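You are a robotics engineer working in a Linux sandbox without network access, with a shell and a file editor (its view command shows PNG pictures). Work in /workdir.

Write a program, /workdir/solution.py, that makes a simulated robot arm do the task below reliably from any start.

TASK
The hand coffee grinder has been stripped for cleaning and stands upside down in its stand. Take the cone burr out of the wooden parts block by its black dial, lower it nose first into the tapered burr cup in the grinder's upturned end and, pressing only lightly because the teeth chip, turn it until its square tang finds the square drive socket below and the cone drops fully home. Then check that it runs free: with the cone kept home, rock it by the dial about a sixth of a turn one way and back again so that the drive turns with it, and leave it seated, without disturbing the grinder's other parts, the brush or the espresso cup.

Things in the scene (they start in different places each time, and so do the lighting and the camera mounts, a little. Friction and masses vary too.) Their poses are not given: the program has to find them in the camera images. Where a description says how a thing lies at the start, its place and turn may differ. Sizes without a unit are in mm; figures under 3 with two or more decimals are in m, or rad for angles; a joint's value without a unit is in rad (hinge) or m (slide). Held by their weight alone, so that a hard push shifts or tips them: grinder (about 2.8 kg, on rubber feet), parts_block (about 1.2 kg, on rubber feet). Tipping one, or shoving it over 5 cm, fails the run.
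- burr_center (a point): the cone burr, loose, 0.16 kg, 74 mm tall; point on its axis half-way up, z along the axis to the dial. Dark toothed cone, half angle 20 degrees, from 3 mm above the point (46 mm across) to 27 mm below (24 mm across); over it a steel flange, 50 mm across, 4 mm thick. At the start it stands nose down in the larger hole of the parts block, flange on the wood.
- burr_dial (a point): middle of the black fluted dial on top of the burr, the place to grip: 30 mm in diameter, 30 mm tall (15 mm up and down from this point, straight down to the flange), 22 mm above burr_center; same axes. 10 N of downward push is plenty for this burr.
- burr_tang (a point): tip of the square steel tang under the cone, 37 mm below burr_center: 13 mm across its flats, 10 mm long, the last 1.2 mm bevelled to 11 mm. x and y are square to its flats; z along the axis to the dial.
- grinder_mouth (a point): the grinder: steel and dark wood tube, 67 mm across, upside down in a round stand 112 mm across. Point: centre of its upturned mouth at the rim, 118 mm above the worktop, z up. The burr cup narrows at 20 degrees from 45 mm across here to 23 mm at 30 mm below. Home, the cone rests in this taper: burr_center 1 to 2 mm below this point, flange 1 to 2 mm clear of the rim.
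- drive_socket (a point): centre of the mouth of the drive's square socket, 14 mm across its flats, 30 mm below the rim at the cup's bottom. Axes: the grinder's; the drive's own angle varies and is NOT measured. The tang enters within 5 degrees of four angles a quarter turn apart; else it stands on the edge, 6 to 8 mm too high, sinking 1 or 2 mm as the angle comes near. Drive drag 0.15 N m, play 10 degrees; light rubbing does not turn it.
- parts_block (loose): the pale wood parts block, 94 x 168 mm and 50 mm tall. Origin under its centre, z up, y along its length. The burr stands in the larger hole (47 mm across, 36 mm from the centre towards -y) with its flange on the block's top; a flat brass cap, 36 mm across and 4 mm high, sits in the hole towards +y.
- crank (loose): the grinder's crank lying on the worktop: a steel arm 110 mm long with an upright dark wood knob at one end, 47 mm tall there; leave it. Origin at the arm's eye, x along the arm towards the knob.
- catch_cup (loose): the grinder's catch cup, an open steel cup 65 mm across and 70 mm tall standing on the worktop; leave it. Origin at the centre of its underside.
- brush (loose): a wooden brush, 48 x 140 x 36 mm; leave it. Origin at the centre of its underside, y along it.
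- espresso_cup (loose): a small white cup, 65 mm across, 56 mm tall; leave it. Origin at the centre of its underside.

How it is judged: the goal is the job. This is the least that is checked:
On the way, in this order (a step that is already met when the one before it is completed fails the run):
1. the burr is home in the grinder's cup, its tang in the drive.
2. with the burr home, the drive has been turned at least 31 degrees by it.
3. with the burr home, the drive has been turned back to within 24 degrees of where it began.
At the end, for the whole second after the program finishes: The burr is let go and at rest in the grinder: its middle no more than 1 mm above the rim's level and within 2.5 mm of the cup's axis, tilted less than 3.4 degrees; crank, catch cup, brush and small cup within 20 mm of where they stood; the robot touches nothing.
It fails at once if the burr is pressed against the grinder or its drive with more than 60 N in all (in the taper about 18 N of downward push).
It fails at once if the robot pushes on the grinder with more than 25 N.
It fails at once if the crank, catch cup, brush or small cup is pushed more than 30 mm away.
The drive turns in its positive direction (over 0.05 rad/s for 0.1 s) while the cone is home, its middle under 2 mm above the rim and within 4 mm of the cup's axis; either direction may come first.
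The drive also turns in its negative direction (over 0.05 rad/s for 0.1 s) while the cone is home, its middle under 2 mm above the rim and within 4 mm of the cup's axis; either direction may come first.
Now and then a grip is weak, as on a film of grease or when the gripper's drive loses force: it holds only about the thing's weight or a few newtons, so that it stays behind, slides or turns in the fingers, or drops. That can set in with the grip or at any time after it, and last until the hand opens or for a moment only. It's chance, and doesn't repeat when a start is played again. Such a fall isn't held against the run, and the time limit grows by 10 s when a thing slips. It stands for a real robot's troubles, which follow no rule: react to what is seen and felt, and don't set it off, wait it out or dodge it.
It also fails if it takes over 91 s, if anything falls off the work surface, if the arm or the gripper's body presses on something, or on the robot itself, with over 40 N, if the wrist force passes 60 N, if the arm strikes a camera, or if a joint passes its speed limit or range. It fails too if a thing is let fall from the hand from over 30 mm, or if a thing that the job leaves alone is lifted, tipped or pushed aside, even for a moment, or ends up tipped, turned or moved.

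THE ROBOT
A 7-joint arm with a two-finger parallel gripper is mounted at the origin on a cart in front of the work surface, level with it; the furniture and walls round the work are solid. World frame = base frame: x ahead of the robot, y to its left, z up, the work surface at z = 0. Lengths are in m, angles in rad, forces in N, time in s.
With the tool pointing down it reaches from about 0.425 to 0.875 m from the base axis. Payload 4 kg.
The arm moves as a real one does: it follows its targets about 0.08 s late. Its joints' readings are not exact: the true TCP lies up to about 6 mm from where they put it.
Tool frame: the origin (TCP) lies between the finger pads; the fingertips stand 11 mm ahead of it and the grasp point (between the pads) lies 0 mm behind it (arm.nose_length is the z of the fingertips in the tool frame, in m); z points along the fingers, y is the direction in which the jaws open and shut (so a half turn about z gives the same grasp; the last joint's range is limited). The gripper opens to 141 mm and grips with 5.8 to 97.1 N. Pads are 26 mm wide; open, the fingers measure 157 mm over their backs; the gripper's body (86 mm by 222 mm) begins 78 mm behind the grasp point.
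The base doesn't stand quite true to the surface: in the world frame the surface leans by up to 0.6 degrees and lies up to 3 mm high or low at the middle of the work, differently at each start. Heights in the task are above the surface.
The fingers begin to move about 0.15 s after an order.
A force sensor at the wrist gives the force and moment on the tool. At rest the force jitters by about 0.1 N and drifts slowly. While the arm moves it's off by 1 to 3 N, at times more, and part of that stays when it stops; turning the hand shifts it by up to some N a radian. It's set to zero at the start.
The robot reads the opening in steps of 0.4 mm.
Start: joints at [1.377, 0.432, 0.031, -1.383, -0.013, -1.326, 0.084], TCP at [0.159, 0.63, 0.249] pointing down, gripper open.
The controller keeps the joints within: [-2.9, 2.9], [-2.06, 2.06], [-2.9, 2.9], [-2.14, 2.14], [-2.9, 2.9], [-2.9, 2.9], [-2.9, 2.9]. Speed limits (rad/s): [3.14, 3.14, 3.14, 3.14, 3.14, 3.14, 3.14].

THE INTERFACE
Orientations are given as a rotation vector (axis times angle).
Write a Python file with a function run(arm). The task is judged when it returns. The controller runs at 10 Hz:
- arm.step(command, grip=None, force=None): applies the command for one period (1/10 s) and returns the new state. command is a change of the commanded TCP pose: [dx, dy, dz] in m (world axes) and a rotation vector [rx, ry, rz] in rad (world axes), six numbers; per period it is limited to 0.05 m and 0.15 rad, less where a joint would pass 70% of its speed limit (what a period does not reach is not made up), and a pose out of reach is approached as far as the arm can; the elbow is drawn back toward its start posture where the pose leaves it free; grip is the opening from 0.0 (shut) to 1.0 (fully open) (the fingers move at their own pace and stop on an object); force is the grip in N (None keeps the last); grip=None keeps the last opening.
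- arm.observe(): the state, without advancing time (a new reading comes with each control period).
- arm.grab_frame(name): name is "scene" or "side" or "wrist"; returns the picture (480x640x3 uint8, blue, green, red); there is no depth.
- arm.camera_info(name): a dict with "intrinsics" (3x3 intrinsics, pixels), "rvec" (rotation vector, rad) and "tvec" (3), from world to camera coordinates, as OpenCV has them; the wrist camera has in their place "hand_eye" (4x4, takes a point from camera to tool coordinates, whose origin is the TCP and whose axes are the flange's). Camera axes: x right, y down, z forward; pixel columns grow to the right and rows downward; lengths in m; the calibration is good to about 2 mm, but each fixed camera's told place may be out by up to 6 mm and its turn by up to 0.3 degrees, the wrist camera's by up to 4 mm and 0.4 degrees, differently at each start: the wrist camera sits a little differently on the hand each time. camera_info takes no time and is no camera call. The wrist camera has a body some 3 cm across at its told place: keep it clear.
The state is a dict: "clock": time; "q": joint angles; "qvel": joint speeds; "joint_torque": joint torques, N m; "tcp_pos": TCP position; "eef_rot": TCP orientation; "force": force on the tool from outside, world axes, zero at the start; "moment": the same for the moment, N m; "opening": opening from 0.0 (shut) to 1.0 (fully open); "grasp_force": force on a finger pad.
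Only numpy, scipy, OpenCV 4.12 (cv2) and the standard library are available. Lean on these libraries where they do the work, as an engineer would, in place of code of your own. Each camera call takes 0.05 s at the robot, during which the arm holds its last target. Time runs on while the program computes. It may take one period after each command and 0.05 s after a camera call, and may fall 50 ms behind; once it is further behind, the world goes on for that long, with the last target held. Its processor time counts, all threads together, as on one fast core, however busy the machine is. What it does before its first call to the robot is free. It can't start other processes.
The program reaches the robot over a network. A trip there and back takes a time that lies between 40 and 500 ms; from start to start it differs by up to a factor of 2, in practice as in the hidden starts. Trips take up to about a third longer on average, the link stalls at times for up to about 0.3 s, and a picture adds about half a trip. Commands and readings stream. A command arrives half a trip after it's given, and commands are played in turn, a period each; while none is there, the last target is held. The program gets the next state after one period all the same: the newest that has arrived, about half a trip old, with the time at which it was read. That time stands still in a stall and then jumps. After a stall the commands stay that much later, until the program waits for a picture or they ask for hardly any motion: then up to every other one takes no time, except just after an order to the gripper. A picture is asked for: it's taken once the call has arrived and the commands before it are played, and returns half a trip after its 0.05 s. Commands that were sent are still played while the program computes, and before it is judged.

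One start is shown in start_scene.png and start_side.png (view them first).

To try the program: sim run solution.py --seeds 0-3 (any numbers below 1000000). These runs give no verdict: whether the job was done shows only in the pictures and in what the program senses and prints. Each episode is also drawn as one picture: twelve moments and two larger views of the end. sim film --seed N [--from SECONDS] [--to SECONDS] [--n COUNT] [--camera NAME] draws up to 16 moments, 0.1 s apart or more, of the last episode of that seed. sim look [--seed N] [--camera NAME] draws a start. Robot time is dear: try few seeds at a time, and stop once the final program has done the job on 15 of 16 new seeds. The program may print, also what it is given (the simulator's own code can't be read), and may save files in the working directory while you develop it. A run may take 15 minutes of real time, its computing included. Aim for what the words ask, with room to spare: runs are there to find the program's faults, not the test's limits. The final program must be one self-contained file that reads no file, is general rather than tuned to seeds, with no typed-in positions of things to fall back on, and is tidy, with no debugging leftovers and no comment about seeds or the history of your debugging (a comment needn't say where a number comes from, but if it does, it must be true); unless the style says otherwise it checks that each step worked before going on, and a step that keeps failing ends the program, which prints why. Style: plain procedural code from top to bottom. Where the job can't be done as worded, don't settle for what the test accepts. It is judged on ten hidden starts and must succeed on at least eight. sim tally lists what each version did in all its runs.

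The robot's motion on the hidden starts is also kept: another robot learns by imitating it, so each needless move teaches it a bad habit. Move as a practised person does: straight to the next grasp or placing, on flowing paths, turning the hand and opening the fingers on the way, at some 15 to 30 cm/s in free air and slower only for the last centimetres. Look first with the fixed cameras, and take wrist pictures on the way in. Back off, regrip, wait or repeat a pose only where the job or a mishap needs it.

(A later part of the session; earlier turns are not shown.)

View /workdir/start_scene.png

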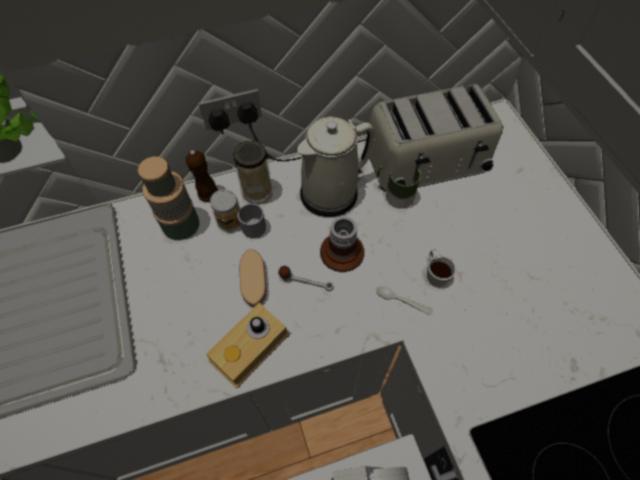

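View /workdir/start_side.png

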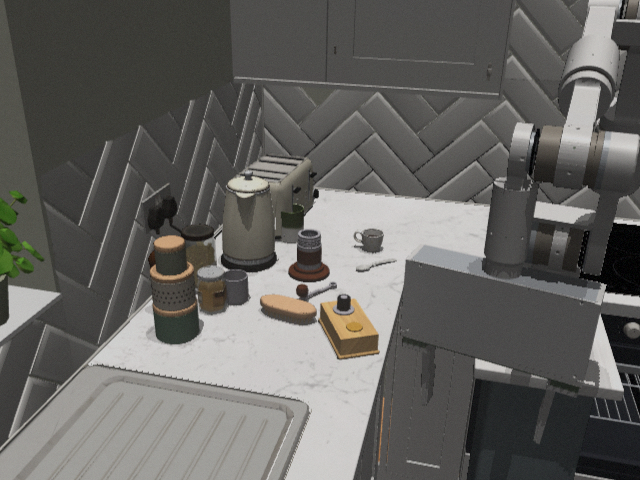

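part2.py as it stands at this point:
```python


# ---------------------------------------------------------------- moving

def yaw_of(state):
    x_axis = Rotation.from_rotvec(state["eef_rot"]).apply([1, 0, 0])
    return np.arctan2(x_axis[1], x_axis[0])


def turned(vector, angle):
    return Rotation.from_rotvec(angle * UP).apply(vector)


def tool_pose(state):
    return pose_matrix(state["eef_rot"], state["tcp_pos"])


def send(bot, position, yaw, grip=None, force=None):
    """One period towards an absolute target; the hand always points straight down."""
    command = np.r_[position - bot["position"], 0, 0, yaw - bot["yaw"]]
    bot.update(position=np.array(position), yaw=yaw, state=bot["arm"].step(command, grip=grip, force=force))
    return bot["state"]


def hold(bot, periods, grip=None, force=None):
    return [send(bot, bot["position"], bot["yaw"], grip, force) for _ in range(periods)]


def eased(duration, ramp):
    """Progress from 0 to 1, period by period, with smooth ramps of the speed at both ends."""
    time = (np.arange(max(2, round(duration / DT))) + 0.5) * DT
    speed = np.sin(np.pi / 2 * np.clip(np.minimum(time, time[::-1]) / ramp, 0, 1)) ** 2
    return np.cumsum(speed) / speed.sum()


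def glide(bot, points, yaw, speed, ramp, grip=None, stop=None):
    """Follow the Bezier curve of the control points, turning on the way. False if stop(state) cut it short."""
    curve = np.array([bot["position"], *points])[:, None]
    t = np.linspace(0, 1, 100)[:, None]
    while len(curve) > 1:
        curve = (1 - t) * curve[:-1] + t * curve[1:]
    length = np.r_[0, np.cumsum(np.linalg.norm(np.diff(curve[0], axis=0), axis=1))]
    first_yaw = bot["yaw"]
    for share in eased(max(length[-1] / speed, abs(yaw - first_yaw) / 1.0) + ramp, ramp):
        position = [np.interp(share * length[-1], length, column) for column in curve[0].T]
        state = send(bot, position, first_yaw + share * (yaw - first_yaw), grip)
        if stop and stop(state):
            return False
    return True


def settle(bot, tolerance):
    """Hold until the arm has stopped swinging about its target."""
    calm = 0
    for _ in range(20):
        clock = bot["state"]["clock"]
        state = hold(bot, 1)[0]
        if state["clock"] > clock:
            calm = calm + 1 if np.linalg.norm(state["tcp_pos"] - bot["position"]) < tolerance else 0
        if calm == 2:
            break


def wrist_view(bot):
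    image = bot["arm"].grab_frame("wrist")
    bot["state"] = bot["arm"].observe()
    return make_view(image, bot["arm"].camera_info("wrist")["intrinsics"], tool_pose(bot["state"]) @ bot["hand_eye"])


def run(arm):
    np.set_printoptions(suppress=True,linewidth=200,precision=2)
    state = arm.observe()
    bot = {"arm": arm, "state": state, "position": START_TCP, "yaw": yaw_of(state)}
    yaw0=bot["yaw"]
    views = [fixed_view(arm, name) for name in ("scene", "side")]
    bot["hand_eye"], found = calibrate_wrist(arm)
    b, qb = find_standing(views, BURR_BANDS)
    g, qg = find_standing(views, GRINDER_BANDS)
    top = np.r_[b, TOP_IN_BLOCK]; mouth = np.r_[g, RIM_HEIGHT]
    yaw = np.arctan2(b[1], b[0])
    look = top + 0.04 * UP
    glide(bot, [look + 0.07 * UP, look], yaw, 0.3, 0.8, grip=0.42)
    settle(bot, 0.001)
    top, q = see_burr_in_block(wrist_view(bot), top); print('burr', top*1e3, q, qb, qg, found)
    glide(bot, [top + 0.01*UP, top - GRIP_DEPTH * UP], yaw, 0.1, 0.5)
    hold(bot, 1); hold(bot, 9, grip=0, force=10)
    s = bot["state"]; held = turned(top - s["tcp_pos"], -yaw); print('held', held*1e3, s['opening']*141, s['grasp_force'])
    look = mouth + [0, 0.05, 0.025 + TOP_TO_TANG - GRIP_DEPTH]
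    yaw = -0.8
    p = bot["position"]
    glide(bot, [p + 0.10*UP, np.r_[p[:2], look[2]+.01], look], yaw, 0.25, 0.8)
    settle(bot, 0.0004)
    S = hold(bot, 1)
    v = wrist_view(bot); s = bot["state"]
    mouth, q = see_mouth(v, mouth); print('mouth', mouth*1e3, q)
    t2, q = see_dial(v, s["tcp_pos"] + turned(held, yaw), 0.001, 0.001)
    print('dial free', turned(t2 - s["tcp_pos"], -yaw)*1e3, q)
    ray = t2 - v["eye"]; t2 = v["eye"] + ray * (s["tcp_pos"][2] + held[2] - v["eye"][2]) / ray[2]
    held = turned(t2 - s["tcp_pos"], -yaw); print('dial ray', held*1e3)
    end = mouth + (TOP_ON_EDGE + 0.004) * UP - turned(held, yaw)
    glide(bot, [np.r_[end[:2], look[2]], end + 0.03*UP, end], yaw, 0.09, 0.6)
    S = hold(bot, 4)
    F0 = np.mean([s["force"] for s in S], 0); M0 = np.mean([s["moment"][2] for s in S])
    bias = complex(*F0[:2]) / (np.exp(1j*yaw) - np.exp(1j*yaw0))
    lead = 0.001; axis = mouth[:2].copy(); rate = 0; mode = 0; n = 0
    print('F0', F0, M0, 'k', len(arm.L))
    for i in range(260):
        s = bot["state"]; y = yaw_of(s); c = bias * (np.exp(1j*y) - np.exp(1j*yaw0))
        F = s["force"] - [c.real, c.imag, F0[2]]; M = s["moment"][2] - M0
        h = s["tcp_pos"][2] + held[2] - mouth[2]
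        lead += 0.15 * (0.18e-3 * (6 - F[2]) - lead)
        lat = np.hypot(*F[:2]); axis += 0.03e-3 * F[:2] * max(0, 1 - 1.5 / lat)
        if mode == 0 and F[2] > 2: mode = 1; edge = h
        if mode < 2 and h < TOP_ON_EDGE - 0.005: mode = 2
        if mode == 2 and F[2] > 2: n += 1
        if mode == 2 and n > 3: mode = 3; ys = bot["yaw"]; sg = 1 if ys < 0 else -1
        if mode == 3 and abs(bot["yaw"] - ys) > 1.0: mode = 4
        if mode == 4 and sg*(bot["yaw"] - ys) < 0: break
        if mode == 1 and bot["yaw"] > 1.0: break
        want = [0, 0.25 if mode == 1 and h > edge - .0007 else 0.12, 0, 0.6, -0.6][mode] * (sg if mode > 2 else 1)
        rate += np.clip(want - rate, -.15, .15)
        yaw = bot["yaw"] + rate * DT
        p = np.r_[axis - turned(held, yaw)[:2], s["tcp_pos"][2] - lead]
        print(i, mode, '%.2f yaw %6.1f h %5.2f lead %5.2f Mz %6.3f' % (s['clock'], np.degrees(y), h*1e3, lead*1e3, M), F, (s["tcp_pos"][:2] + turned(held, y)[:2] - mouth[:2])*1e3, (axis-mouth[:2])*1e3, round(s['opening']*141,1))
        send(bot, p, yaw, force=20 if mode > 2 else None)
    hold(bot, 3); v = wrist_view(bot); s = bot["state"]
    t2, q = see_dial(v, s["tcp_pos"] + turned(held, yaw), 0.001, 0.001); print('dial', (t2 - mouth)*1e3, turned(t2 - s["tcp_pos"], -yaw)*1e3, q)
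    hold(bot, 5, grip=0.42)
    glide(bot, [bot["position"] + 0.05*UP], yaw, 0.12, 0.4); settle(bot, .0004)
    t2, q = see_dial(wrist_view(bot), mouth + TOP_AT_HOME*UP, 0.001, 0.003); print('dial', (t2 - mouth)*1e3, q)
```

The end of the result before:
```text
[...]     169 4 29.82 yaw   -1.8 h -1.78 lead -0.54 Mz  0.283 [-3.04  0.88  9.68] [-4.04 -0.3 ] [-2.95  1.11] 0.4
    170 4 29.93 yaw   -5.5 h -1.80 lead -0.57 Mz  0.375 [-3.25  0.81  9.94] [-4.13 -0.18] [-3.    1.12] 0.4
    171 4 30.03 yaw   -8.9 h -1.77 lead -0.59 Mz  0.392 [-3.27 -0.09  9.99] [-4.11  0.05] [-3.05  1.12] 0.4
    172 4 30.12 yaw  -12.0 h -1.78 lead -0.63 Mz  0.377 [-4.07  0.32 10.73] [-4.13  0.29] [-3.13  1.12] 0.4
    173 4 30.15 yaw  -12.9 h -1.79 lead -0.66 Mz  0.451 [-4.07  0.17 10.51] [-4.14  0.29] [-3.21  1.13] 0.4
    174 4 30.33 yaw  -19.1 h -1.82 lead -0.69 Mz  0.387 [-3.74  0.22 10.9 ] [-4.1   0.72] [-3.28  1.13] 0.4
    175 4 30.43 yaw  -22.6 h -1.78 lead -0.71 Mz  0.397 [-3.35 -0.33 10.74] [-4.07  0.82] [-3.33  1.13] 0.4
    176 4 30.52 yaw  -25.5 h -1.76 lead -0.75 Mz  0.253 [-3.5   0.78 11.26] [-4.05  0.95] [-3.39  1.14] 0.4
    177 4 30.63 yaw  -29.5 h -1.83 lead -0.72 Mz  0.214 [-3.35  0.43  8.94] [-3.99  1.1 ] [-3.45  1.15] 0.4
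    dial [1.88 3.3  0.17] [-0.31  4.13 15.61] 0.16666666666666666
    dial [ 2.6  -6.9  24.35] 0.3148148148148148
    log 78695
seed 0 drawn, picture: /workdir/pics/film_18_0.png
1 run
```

```bash
cd /workdir; cat > lg.py <<'E'
import pickle,numpy as np,sys
from scipy.spatial.transform import Rotation as Rot
np.set_printoptions(suppress=True,linewidth=220,precision=2)
d=pickle.load(open('data/r_%s.pkl'%sys.argv[1],'rb'));p0=np.array([.1588,.6303,.2495])
for i in range(int(sys.argv[2]),min(len(d['L']),int(sys.argv[3])),int(sys.argv[4]) if len(sys.argv)>4 else 1):
    s=d['L'][i];R=Rot.from_rotvec(s['eef_rot']).as_matrix()
    print(i,'%.2f %6.1f'%(s['clock'],np.degrees(np.arctan2(R[1,0],R[0,0]))),(s['tcp_pos']*1e3).round(1),(s['tcp_pos']-s['cmd']-p0)*1e3,s['force'].round(1),'%.3f'%s['moment'][2],'%.1f %.1f'%(s['opening']*141,s['grasp_force']),s['grip'] if s['grip'] is not None else '',s['gf'] or '')
E
python lg.py 78695 26 114
```

View /workdir/pics/film_18_0.png

```text
26 3.69   17.8 [555.2 162.5 157.5] [-23.03  20.44  24.44] [ 4.6 -4.3  0.3] -0.040 59.1 0.0 0.42 
27 3.79   15.6 [567.4 144.8 148.4] [-12.39   4.6   21.52] [ 4.6 -5.6  0.6] -0.038 59.1 0.0 0.42 
28 3.89   14.4 [574.9 137.5 138.8] [-5.07 -2.51 14.53] [ 5.1 -4.4 -0.7] -0.053 59.1 0.0 0.42 
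29 3.99   13.7 [578.9 136.7 131.2] [-1.15 -3.35  7.17] [ 4.3 -3.4  0.3] -0.045 59.1 0.0 0.42 
30 4.09   13.5 [581.3 139.4 127.4] [ 1.34 -0.59  3.4 ] [ 4.8 -3.6 -0. ] -0.053 59.1 0.0  
31 4.19   13.6 [581.2 141.3 125.7] [1.21 1.3  1.66] [ 4.6 -4.4  0.2] -0.048 59.1 0.0  
32 4.28   13.8 [580.2 142.9 124.2] [0.24 2.87 0.16] [ 4.6 -4.1 -0.2] -0.049 59.1 0.0  
33 4.39   13.9 [579.2 144.4 122.4] [-0.81  4.36 -1.56] [ 3.9 -3.  -0.6] -0.044 59.1 0.0  
34 4.49   13.8 [579.2 142.3 121.9] [-0.79  2.25 -2.09] [ 4.5 -3.8 -0.4] -0.049 59.1 0.0  
35 4.59   13.7 [579.5 141.2 122.5] [-0.47  1.19 -1.52] [ 4.7 -4.  -0.3] -0.038 59.1 0.0  
36 4.69   13.6 [579.8 140.5 123.1] [-0.22  0.51 -0.91] [ 4.1 -4.2  0. ] -0.048 59.1 0.0  
37 4.79   13.6 [579.9 140.1 123.5] [-0.08  0.13 -0.47] [ 4.2 -4.1 -0.2] -0.045 59.1 0.0  
38 4.89   13.6 [580.  140.  123.8] [-0.01 -0.04 -0.22] [ 4.4 -3.9 -0.3] -0.040 59.1 0.0  
39 5.28   13.6 [580.  139.9 124. ] [ 0.03 -0.02  0.26] [ 4.3 -4.  -0.3] -0.044 59.1 0.0  
40 5.38   13.6 [580.  139.9 124. ] [0.22 0.36 2.44] [ 4.2 -3.8 -0.2] -0.045 59.1 0.0  
41 5.48   13.6 [580.  140.  123.8] [0.64 1.34 7.54] [ 4.2 -4.   0. ] -0.045 59.1 0.0  
42 5.58   13.6 [580.  139.8 122.4] [ 1.24  2.4  14.59] [ 4.1 -4.   0.2] -0.043 59.1 0.0  
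43 5.68   13.6 [579.8 139.2 119.4] [ 1.75  3.11 22.09] [ 4.7 -3.8  0.6] -0.044 59.1 0.0  
44 5.78   13.5 [579.7 138.1 113.5] [ 2.05  2.95 26.64] [ 4.8 -4.8  1.1] -0.043 59.1 0.0  
45 5.88   13.5 [578.7 136.8 103.1] [ 1.32  2.07 24.82] [ 4.7 -4.9  0.6] -0.048 59.1 0.0  
46 5.97   13.5 [577.6 135.7  94.3] [ 0.3   1.19 21.45] [ 5.3 -4.2  1.5] -0.044 59.1 0.0  
47 6.08   13.5 [577.  134.8  82.4] [-0.31  0.22 11.79] [ 4.5 -3.2 -0.8] -0.050 59.1 0.0  
48 6.18   13.6 [576.8 134.5  75.3] [-0.47 -0.07  4.9 ] [ 4.3 -4.   0.3] -0.052 59.1 0.0  
49 6.28   13.6 [576.9 134.5  71.6] [-0.36 -0.08  1.2 ] [ 3.9 -4.  -0.5] -0.050 59.1 0.0  
50 6.38   13.6 [577.2 134.5  70.5] [-0.15 -0.04  0.11] [ 4.5 -3.8  0. ] -0.048 59.1 0.0 0 10
51 6.48   13.6 [577.2 134.5  69.9] [-0.11 -0.04 -0.43] [ 4.3 -3.9  0.1] -0.046 59.1 0.0 0 10
52 6.58   13.6 [577.1 134.5  69.4] [-0.23 -0.08 -0.91] [ 4.2 -3.9 -0. ] -0.046 59.1 0.0 0 10
53 6.68   13.6 [576.9 134.4  68.9] [-0.39 -0.14 -1.46] [ 4.8 -3.8  0.1] -0.049 52.3 0.0 0 10
54 6.78   13.6 [576.8 134.3  68.4] [-0.53 -0.2  -1.95] [ 4.2 -3.7 -0. ] -0.041 39.2 0.0 0 10
55 6.88   13.6 [576.7 134.3  68.4] [-0.61 -0.22 -1.97] [ 4.3 -3.8 -1.8] -0.044 29.7 10.0 0 10
56 6.98   13.6 [576.6 134.4  68.7] [-0.72 -0.11 -1.62] [ 4.2 -3.6 -1.7] -0.040 29.7 10.0 0 10
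57 7.08   13.6 [576.8 134.4  69.3] [-0.51 -0.09 -1.03] [ 4.1 -3.8 -1.8] -0.040 29.7 10.0 0 10
58 7.18   13.6 [577.1 134.5  69.8] [-0.2  -0.02 -0.52] [ 4.  -3.5 -1.7] -0.044 29.7 10.0 0 10
59 7.28   13.6 [577.2 134.5  70.1] [-0.11 -0.01 -0.5 ] [ 4.5 -3.5 -1.9] -0.048 29.7 10.0  
60 7.37   13.6 [577.2 134.5  70.2] [-0.07  0.   -2.53] [ 4.3 -3.6 -2. ] -0.044 29.7 10.0  
61 7.47   13.6 [577.3 134.6  70.4] [-0.01  0.02 -8.03] [ 4.5 -3.7 -2.2] -0.048 29.7 10.0  
62 7.58   13.3 [577.7 134.6  71.5] [  0.45   0.18 -17.18] [ 5.2 -3.6 -2.3] -0.050 29.7 10.0  
63 7.68   12.7 [576.2 134.2  74.6] [ -0.97   0.17 -29.36] [ 3.7 -4.  -2.5] -0.049 29.7 10.0  
64 7.78   11.4 [573.8 133.8  82.5] [ -2.99   1.65 -41.33] [ 4.2 -3.5 -3.3] -0.043 29.7 10.0  
65 7.88    9.4 [575.5 134.1  96.3] [ -0.05   7.84 -50.09] [ 4.7 -3.6 -0.5] -0.046 29.7 10.0  
66 7.98    6.8 [576.9 133.3 114.5] [  4.32  20.75 -52.8 ] [ 3.5 -4.8 -0.6] -0.054 19.4 0.0  
67 8.08    3.4 [576.5 129.1 136.1] [  8.27  36.9  -45.75] [ 4.8 -3.6  0.2] -0.053 2.4 0.0  
68 8.18   -0.3 [574.4 119.9 158. ] [ 11.25  51.05 -33.06] [ 4.3 -3.4  0.5] -0.059 0.4 0.0  
69 8.28   -4.2 [571.  103.  175.7] [ 13.06  58.44 -21.14] [ 5.6 -4.9 -0. ] -0.062 0.4 0.0  
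70 8.38   -8.2 [566.7  80.7 188.4] [ 14.05  60.9  -12.12] [ 3.8 -6.3  1.6] -0.063 0.4 0.0  
71 8.48  -12.3 [562.8  56.3 196.3] [15.56 61.37 -6.6 ] [ 4.3 -7.   1.4] -0.076 0.4 0.0  
72 8.57  -16.0 [557.5  33.  200. ] [15.63 62.98 -4.39] [ 5.  -7.5 -1.4] -0.077 0.4 0.0  
73 8.68  -20.4 [550.4   5.4 202.6] [13.9  60.45 -2.58] [ 4.5 -8.3 -1.2] -0.079 0.4 0.0  
74 8.78  -24.4 [544.4 -19.7 204.1] [13.25 60.06 -1.3 ] [ 6.6 -7.6 -0.1] -0.083 0.4 0.0  
75 8.88  -28.3 [539.  -44.7 205.1] [12.7  57.93 -0.17] [ 3.9 -8.1 -0.8] -0.084 0.4 0.0  
76 8.98  -32.3 [533.5 -69.6 205.6] [11.38 52.51  0.62] [ 3.5 -9.1  1.2] -0.089 0.4 0.0  
77 9.08  -36.1 [528.  -93.6 205.8] [ 9.15 43.47  1.25] [ 2.2 -9.9  0.7] -0.090 0.4 0.0  
78 9.18  -39.3 [ 523.3 -114.3  206.4] [ 6.56 32.82  2.09] [ 3.5 -9.5 -0.1] -0.095 0.4 0.0  
79 9.28  -42.2 [ 518.1 -134.   206.8] [ 2.55 18.68  2.7 ] [  3.1 -10.9   1.4] -0.094 0.4 0.0  
80 9.38  -44.2 [ 514.5 -145.   205.5] [-0.6   9.76  1.48] [ 3.2 -9.5  0.1] -0.091 0.4 0.0  
81 9.45  -45.1 [ 513.2 -150.5  204.8] [-1.84  4.48  0.85] [  3.  -10.4   0.4] -0.105 0.4 0.0  
82 9.58  -45.9 [ 513.1 -154.5  204. ] [-1.86  0.47 -0.01] [ 3.3 -9.7  0.1] -0.105 0.4 0.0  
83 9.68  -45.9 [ 513.8 -154.8  203.7] [-1.24  0.21 -0.28] [  3.  -10.3   0.6] -0.100 0.4 0.0  
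84 9.78  -45.8 [ 514.8 -154.3  203.2] [-0.23  0.73 -0.78] [  3.  -10.    0.2] -0.098 0.4 0.0  
85 9.88  -45.7 [ 516.  -153.3  202.7] [ 0.97  1.66 -1.33] [  3.1 -10.2  -0.3] -0.100 0.4 0.0  
86 9.98  -45.5 [ 517.2 -152.2  203.3] [ 2.17  2.79 -0.74] [ 2.7 -9.8 -0. ] -0.101 0.4 0.0  
87 10.07  -45.5 [ 517.2 -152.5  203.7] [ 2.16  2.5  -0.31] [ 2.9 -9.4 -0. ] -0.101 0.4 0.0  
88 10.18  -45.7 [ 516.2 -153.8  203.9] [ 1.2   1.24 -0.1 ] [ 3.3 -9.4 -0.2] -0.091 0.4 0.0  
89 10.28  -45.7 [ 515.7 -154.4  204. ] [ 0.69  0.64 -0.02] [  3.1 -10.   -0. ] -0.101 0.4 0.0  
90 10.38  -45.8 [ 515.3 -154.8  204. ] [0.31 0.18 0.03] [ 3.1 -9.7 -0. ] -0.105 0.4 0.0  
91 10.47  -45.8 [ 515.1 -155.   204. ] [ 0.14 -0.02  0.04] [ 3.4 -9.7  0.1] -0.098 0.4 0.0  
92 10.58  -45.8 [ 515.  -155.1  204. ] [ 0.03 -0.11  0.03] [ 3.3 -9.6 -0.1] -0.095 0.4 0.0  
93 11.03  -45.8 [ 515. -155.  204.] [-0.03  0.12 -0.  ] [ 3.2 -9.6  0.1] -0.098 0.4 0.0  
94 11.13  -45.8 [ 515. -155.  204.] [-0.13  1.42  0.  ] [  3.3 -10.   -0.1] -0.094 0.4 0.0  
95 11.23  -45.8 [ 515. -155.  204.] [-0.41  4.72  0.02] [ 3.3 -9.2 -0.1] -0.100 0.4 0.0  
96 11.33  -45.8 [ 515.  -155.8  204. ] [-0.81  9.51  0.27] [ 2.8 -9.5 -0.2] -0.094 0.4 0.0  
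97 11.43  -45.9 [ 514.6 -158.3  203.7] [-1.76 14.63  0.71] [ 3.4 -9.4 -0.8] -0.096 0.4 0.0  
98 11.53  -45.9 [ 513.6 -162.4  203.6] [-3.42 19.17  2.13] [ 2.  -9.1 -0.8] -0.090 0.4 0.0  
99 11.62  -45.9 [ 514.7 -169.5  204.1] [-2.99 20.57  5.29] [ 2.7 -9.8  0.7] -0.092 0.4 0.0  
100 11.72  -45.9 [ 515.7 -177.8  202.9] [-2.52 19.86  8.67] [  3.6 -10.1   0.9] -0.100 0.4 0.0  
101 11.83  -45.9 [ 516.5 -187.4  200.2] [-2.19 16.19 12.59] [  2.7 -10.1  -0.1] -0.099 0.4 0.0  
102 11.93  -45.8 [ 517.4 -195.6  196.1] [-1.55 11.32 16.73] [  4.6 -10.4   0.1] -0.096 0.4 0.0  
103 12.03  -45.9 [ 518.2 -202.8  190.9] [-0.83  5.61 20.21] [  2.7 -10.5  -0.7] -0.096 0.4 0.0  
104 12.13  -46.0 [ 520.8 -209.1  184.7] [ 1.7  -0.24 21.53] [  3.5 -10.    0. ] -0.092 0.4 0.0  
105 12.23  -46.1 [ 520.4 -212.2  175.8] [ 1.31 -3.22 18.28] [  2.7 -10.4   0.6] -0.100 0.4 0.0  
106 12.33  -46.0 [ 519.2 -210.5  167. ] [ 0.04 -1.55 12.8 ] [ 3.3 -9.1  0.6] -0.102 0.4 0.0  
107 12.43  -45.9 [ 518.9 -209.2  160.1] [-0.24 -0.26  7.25] [ 2.9 -9.4 -0.1] -0.098 0.4 0.0  
108 12.53  -45.7 [ 519.4 -207.9  155.7] [0.25 1.01 2.95] [ 3.3 -8.7  0.1] -0.106 0.4 0.0  
109 12.63  -45.6 [ 519.9 -206.5  153.4] [0.82 2.49 0.71] [ 2.9 -9.3  0.2] -0.099 0.4 0.0  
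110 12.73  -45.5 [ 520.5 -205.4  152.7] [ 1.39  3.55 -0.07] [ 3.5 -8.7  0. ] -0.093 0.4 0.0  
111 12.83  -45.6 [ 519.8 -206.9  152.2] [ 0.73  2.02 -0.52] [ 3.2 -9.7  0.3] -0.096 0.4 0.0  
112 12.93  -45.7 [ 519.4 -207.8  151.7] [ 0.3   1.17 -0.99] [ 3.3 -9.7 -0. ] -0.098 0.4 0.0  
113 13.03  -45.8 [ 519.1 -208.4  151.3] [-0.02  0.58  0.58] [ 3.5 -9.9  0.2] -0.094 0.4 0.0
```

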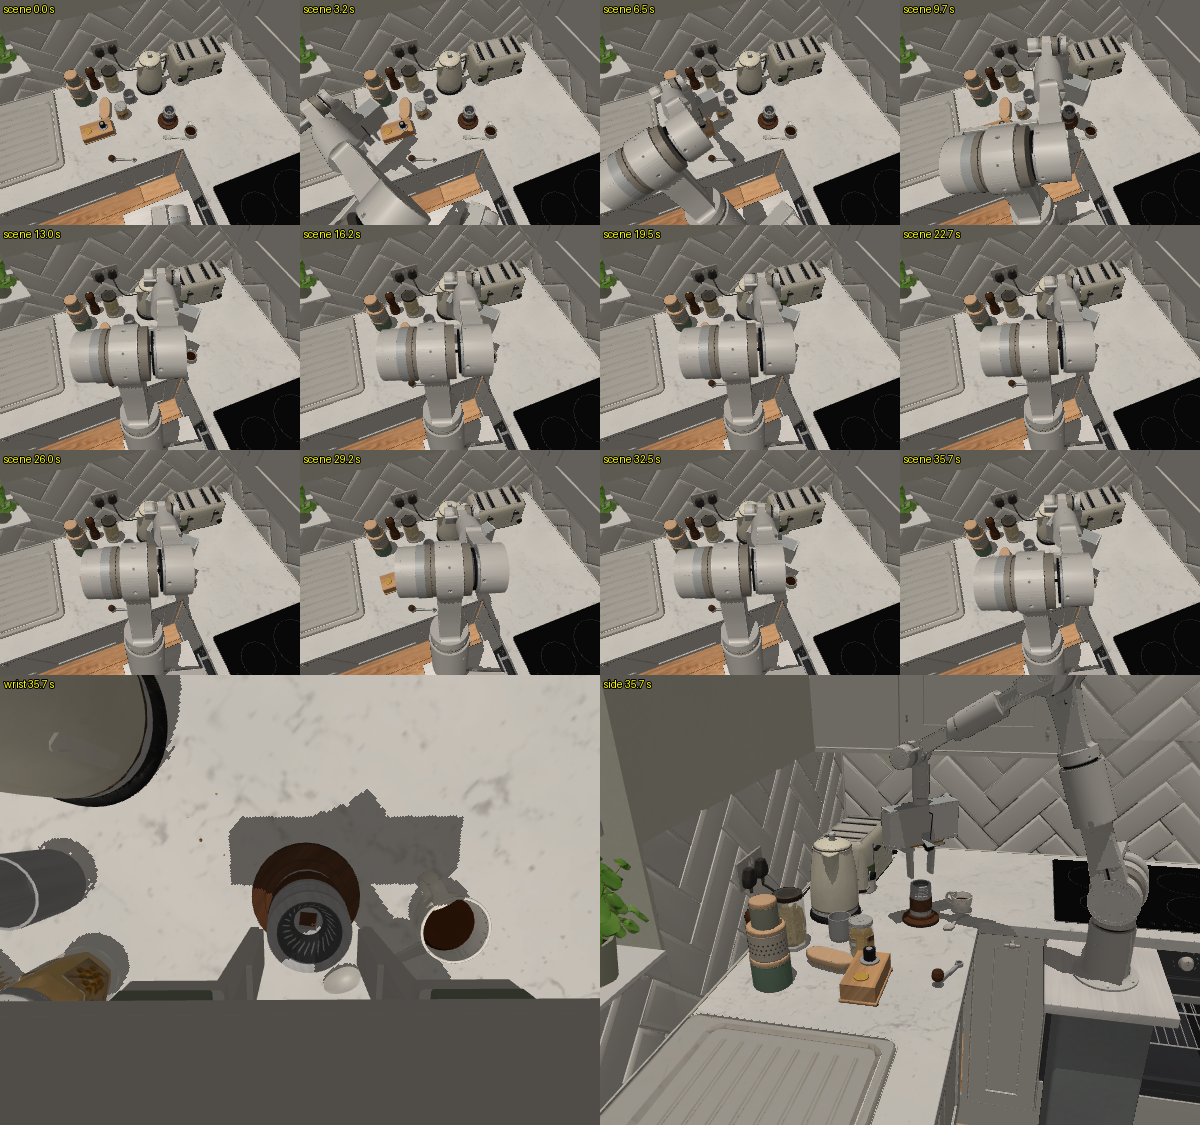

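```bash
cd /workdir; python - <<'E'
s=open('part2.py').read()
s=s.replace('''hold(bot, 1); hold(bot, 9, grip=0, force=10)
    s = bot["state"];''','''S = hold(bot, 7, grip=0, force=12)
    s = next(s for s in S+S[-1:] if s["grasp_force"]>3 or s is S[-1]);''')
s=s.replace('''    glide(bot, [p + 0.10*UP, np.r_[p[:2], look[2]+.01], look], yaw, 0.25, 0.8)''','''    if not glide(bot, [p + 0.10*UP, np.r_[p[:2], look[2]+.01], look], yaw, 0.25, 0.8, stop=lambda s: s["opening"]<.15): print("lost"); return''')
s=s.replace("        print(i, mode,","        if s['opening']<.15 or F[2]>16: print('abort');return\n        if i%2==0: print(i, mode,")
open('part2.py','w').write(s)
E
cat part1.py part2.py logwrap.py > dev.py; sim run dev.py --seeds 0
```

```text
seed 0: ran (29.81 s, 0.15 s of it while the program computed)
  peaks (forces smoothed over 0.04 s; joint_speed as a share of its limit): {'wrist_N': 13.53, 'joint_speed': 0.18}
  printed:
    burr [577.29 134.51  83.26] 0.9886363636363636 0.96672964 0.8076624 0.926829268292683
    held [ 0.5  0.1 14.8] 29.72619555935098 11.996013075113297
    mouth [ 516.45 -207.44  118.32] 1.0
    dial free [ 0.15 -0.04 14.61] 0.9259259259259259
    dial ray [ 0.24 -0.03 14.8 ]
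    F0 [ 2.97 -9.28 -1.83] -0.09780481376860216 k 110
    0 0 12.53 yaw  -45.8 h 46.97 lead  1.01 Mz -0.000 [0.21 0.05 0.01] [0.14 0.81] [0. 0.] 29.7
    2 0 12.72 yaw  -45.8 h 46.14 lead  1.03 Mz  0.007 [ 0.29 -0.03  0.07] [-0.27  0.13] [0. 0.] 29.7
    4 0 12.93 yaw  -45.8 h 44.67 lead  1.05 Mz  0.002 [ 0.32 -0.35 -0.04] [-0.3   0.01] [0. 0.] 29.7
    6 0 13.12 yaw  -45.8 h 44.40 lead  1.04 Mz -0.003 [ 0.38 -0.41  0.44] [-0.04 -0.05] [0. 0.] 29.7
    8 0 13.32 yaw  -45.8 h 43.57 lead  1.05 Mz  0.001 [ 0.17 -0.72 -0.03] [-0.07  0.03] [0. 0.] 29.7
    10 0 13.53 yaw  -45.8 h 42.97 lead  1.05 Mz  0.001 [ 0.01 -0.36  0.17] [0.01 0.  ] [0. 0.] 29.7
    12 0 13.72 yaw  -45.8 h 42.36 lead  1.05 Mz -0.003 [-0.27 -0.61  0.11] [-0.05  0.03] [0. 0.] 29.7
    14 0 13.93 yaw  -45.8 h 41.70 lead  1.05 Mz  0.004 [ 0.04 -0.61  0.38] [-0.    0.02] [0. 0.] 29.7
    16 0 14.12 yaw  -45.8 h 41.04 lead  1.05 Mz -0.001 [-0.04 -0.2  -0.03] [-0.04  0.02] [0. 0.] 29.7
    18 0 14.32 yaw  -45.8 h 40.65 lead  1.02 Mz  0.002 [-0.13 -0.04  1.48] [ 0.07 -0.05] [0. 0.] 29.7
    20 1 14.53 yaw  -45.8 h 40.43 lead  0.86 Mz -0.000 [-0.71 -0.01  4.14] [ 0.17 -0.14] [0. 0.] 29.7
    22 1 14.72 yaw  -45.3 h 40.24 lead  0.64 Mz -0.005 [-1.05 -0.2   6.1 ] [ 0.22 -0.21] [0. 0.] 29.7
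    24 1 14.93 yaw  -42.8 h 40.14 lead  0.42 Mz -0.024 [-0.71 -0.55  6.86] [ 0.15 -0.35] [0. 0.] 29.7
    26 1 15.12 yaw  -39.9 h 40.17 lead  0.25 Mz -0.014 [-1.34 -0.05  7.15] [ 0.15 -0.47] [0. 0.] 29.7
    28 1 15.32 yaw  -37.0 h 40.20 lead  0.15 Mz -0.014 [-0.99 -0.39  6.54] [ 0.14 -0.54] [0. 0.] 29.7
    30 1 15.53 yaw  -34.2 h 40.21 lead  0.08 Mz -0.014 [-0.82 -0.68  6.52] [ 0.07 -0.63] [0. 0.] 29.7
    32 1 15.72 yaw  -31.3 h 40.21 lead  0.00 Mz -0.015 [ 0.53 -0.33  6.92] [-0.01 -0.7 ] [0. 0.] 29.7
    34 1 15.93 yaw  -28.5 h 40.22 lead -0.01 Mz -0.006 [ 0.   -0.01  6.02] [-0.11 -0.79] [0. 0.] 29.7
    36 1 16.12 yaw  -25.6 h 40.22 lead -0.03 Mz  0.003 [ 0.09 -0.38  6.23] [-0.21 -0.87] [0. 0.] 29.7
    38 1 16.32 yaw  -22.8 h 40.21 lead -0.05 Mz -0.006 [-0.14 -0.62  6.64] [-0.32 -0.96] [0. 0.] 29.7
    40 1 16.52 yaw  -19.9 h 40.20 lead -0.05 Mz -0.004 [-0.04 -0.6   6.22] [-0.39 -0.95] [0. 0.] 29.7
    42 1 16.73 yaw  -17.0 h 40.19 lead -0.01 Mz -0.003 [-0.45 -1.1   5.28] [-0.37 -0.74] [0. 0.] 29.7
    44 1 16.93 yaw  -14.1 h 40.16 lead  0.03 Mz -0.007 [ 0.19 -2.53  5.  ] [-0.31 -0.45] [ 0.   -0.04] 29.7
    46 1 17.12 yaw  -11.3 h 40.11 lead  0.03 Mz  0.007 [-0.26 -2.03  5.84] [-0.17 -0.2 ] [-0.01 -0.08] 29.7
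    48 1 17.32 yaw   -8.3 h 40.08 lead  0.08 Mz  0.003 [-0.72 -2.1   4.9 ] [ 0.03 -0.02] [-0.02 -0.13] 29.7
    50 1 17.52 yaw   -5.5 h 40.05 lead  0.13 Mz  0.010 [-0.47 -1.66  4.53] [0.15 0.1 ] [-0.02 -0.15] 29.7
    52 1 17.73 yaw   -2.6 h 40.01 lead  0.14 Mz  0.015 [-0.89 -1.16  5.24] [0.25 0.11] [-0.02 -0.15] 29.7
    54 1 17.93 yaw    0.3 h 39.96 lead  0.11 Mz  0.018 [-0.02 -0.65  5.91] [0.31 0.07] [-0.02 -0.15] 29.7
    56 1 18.12 yaw    3.1 h 39.90 lead  0.08 Mz  0.018 [ 0.04 -0.76  5.93] [0.36 0.01] [-0.02 -0.15] 29.7
    58 1 18.32 yaw    6.0 h 39.79 lead  0.07 Mz  0.036 [ 0.24 -1.32  5.92] [ 0.28 -0.16] [-0.03 -0.16] 29.7
    60 2 18.52 yaw    8.9 h 38.82 lead  0.31 Mz  0.046 [ 0.22 -0.77  0.66] [-0.8   0.63] [-0.03 -0.16] 29.7
    62 2 18.73 yaw   10.6 h 38.79 lead  0.53 Mz  0.063 [-0.13  0.   -0.03] [-0.78  0.68] [-0.03 -0.16] 29.7
    64 2 18.92 yaw   11.0 h 38.92 lead  0.70 Mz  0.050 [ 0.18 -0.09 -0.2 ] [-0.5   0.49] [-0.03 -0.16] 29.7
    66 2 19.12 yaw   11.0 h 39.08 lead  0.81 Mz  0.051 [ 0.28 -0.62  0.  ] [-0.62  0.59] [-0.03 -0.16] 29.7
    68 2 19.32 yaw   11.0 h 38.22 lead  0.89 Mz  0.052 [ 0.26 -0.36 -0.21] [-0.96  0.9 ] [-0.03 -0.16] 29.7
    70 2 19.52 yaw   10.9 h 37.85 lead  0.93 Mz  0.048 [-0.06 -0.09  0.32] [-0.6   0.66] [-0.03 -0.16] 29.7
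    72 2 19.72 yaw   10.9 h 37.11 lead  0.95 Mz  0.052 [-0.26  0.31  0.73] [-0.31  0.22] [-0.03 -0.16] 29.7
    74 2 19.93 yaw   10.9 h 36.60 lead  0.94 Mz  0.055 [-0.44  0.18  0.97] [-0.15  0.25] [-0.03 -0.16] 29.7
    76 2 20.12 yaw   10.9 h 35.96 lead  0.93 Mz  0.059 [-0.66  0.38  1.07] [-0.14  0.25] [-0.03 -0.16] 29.7
    78 2 20.32 yaw   11.1 h 35.45 lead  0.92 Mz  0.060 [-0.64  0.47  1.01] [-0.02  0.25] [-0.03 -0.16] 29.7
    80 2 20.52 yaw   11.1 h 34.90 lead  0.91 Mz  0.057 [-0.69  0.07  1.23] [-0.01  0.26] [-0.03 -0.16] 29.7
    82 2 20.73 yaw   10.9 h 34.32 lead  0.90 Mz  0.058 [-1.12  0.91  1.3 ] [-0.1   0.17] [-0.03 -0.16] 29.7
    84 2 20.93 yaw   10.9 h 33.89 lead  0.83 Mz  0.066 [-1.96  1.25  2.55] [-0.27  0.09] [-0.05 -0.15] 29.7
    86 3 21.12 yaw   10.8 h 33.49 lead  0.69 Mz  0.062 [-2.83  1.83  4.7 ] [-0.38  0.04] [-0.13 -0.09] 29.7
    88 3 21.32 yaw   10.8 h 33.22 lead  0.50 Mz  0.067 [-3.79  2.6   6.11] [-0.47  0.01] [-0.26 -0.01] 29.7
    90 3 21.52 yaw    9.1 h 32.60 lead  0.40 Mz  0.099 [-4.24  2.27  4.46] [-0.71  0.12] [-0.42  0.1 ] 29.7
    92 3 21.73 yaw    3.8 h 32.37 lead  0.34 Mz  0.314 [-4.03  2.02  5.64] [-0.82  0.1 ] [-0.58  0.18] 29.7
    94 3 21.93 yaw   -3.0 h 32.33 lead  0.16 Mz  0.338 [-4.15  2.62  8.59] [-0.82  0.08] [-0.73  0.28] 29.7
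    96 3 22.12 yaw   -9.8 h 32.35 lead  0.04 Mz  0.363 [-4.44  1.49  7.36] [-0.83  0.06] [-0.92  0.36] 29.7
    98 3 22.32 yaw  -16.7 h 32.37 lead  0.01 Mz  0.305 [-3.73  2.11  6.15] [-0.83  0.05] [-1.08  0.44] 29.7
    100 3 22.52 yaw  -23.6 h 32.39 lead  0.00 Mz  0.342 [-4.04  1.92  6.06] [-0.85  0.02] [-1.23  0.52] 29.7
    102 3 22.73 yaw  -30.5 h 32.39 lead  0.01 Mz  0.292 [-4.41  1.22  6.16] [-0.85 -0.01] [-1.42  0.57] 29.7
    104 3 22.93 yaw  -37.3 h 32.41 lead -0.01 Mz  0.334 [-4.6   2.05  6.86] [-0.86 -0.02] [-1.58  0.66] 29.7
    106 4 23.12 yaw  -44.2 h 32.40 lead -0.03 Mz  0.273 [-4.55  1.69  6.78] [-0.88 -0.06] [-1.79  0.73] 29.7
    108 4 23.32 yaw  -50.3 h 32.42 lead -0.03 Mz  0.285 [-3.95  1.63  5.88] [-0.91 -0.06] [-1.97  0.81] 29.7
    110 4 23.52 yaw  -53.9 h 32.44 lead -0.00 Mz  0.304 [-3.62  1.47  5.51] [-0.94 -0.04] [-2.11  0.86] 29.7
    112 4 23.73 yaw  -54.2 h 32.33 lead -0.27 Mz  0.091 [-5.59  1.92 15.07] [-0.91 -0.05] [-2.29  0.92] 29.7
    114 4 23.93 yaw  -51.3 h 32.31 lead -0.47 Mz -0.307 [-6.52  2.2  10.93] [-0.79 -0.09] [-2.6   1.03] 29.7
    116 4 24.06 yaw  -47.1 h 32.30 lead -0.45 Mz -0.255 [-5.13  1.87  7.85] [-0.83 -0.05] [-2.84  1.13] 29.7
    118 4 24.32 yaw  -40.2 h 32.32 lead -0.42 Mz -0.259 [-3.28  1.2   7.78] [-0.87 -0.01] [-3.01  1.19] 29.7
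    120 4 24.52 yaw  -37.6 h 32.32 lead -0.40 Mz -0.395 [-3.7  0.8  7.9] [-0.86  0.01] [-3.13  1.22] 29.7
    122 4 24.73 yaw  -30.9 h 32.30 lead -0.35 Mz -0.328 [-4.33  1.42  7.12] [-0.86  0.03] [-3.26  1.27] 29.7
    124 4 24.92 yaw  -24.3 h 32.30 lead -0.28 Mz -0.371 [-2.66  1.31  6.82] [-0.85  0.06] [-3.34  1.31] 29.7
    126 4 25.12 yaw  -17.2 h 32.28 lead -0.22 Mz -0.303 [-2.74  0.89  6.62] [-0.83  0.08] [-3.41  1.34] 29.7
    128 4 25.32 yaw  -10.6 h 32.27 lead -0.22 Mz -0.331 [-2.74  0.98  7.42] [-0.83  0.11] [-3.46  1.35] 29.7
    dial [-1.23  0.19 31.67] [-0.1  -0.01 14.2 ] 0.9074074074074074
    dial [-1.02  0.11 31.28] 1.0
    log 78695
seed 0 drawn, picture: /workdir/pics/film_19_0.png
1 run
```

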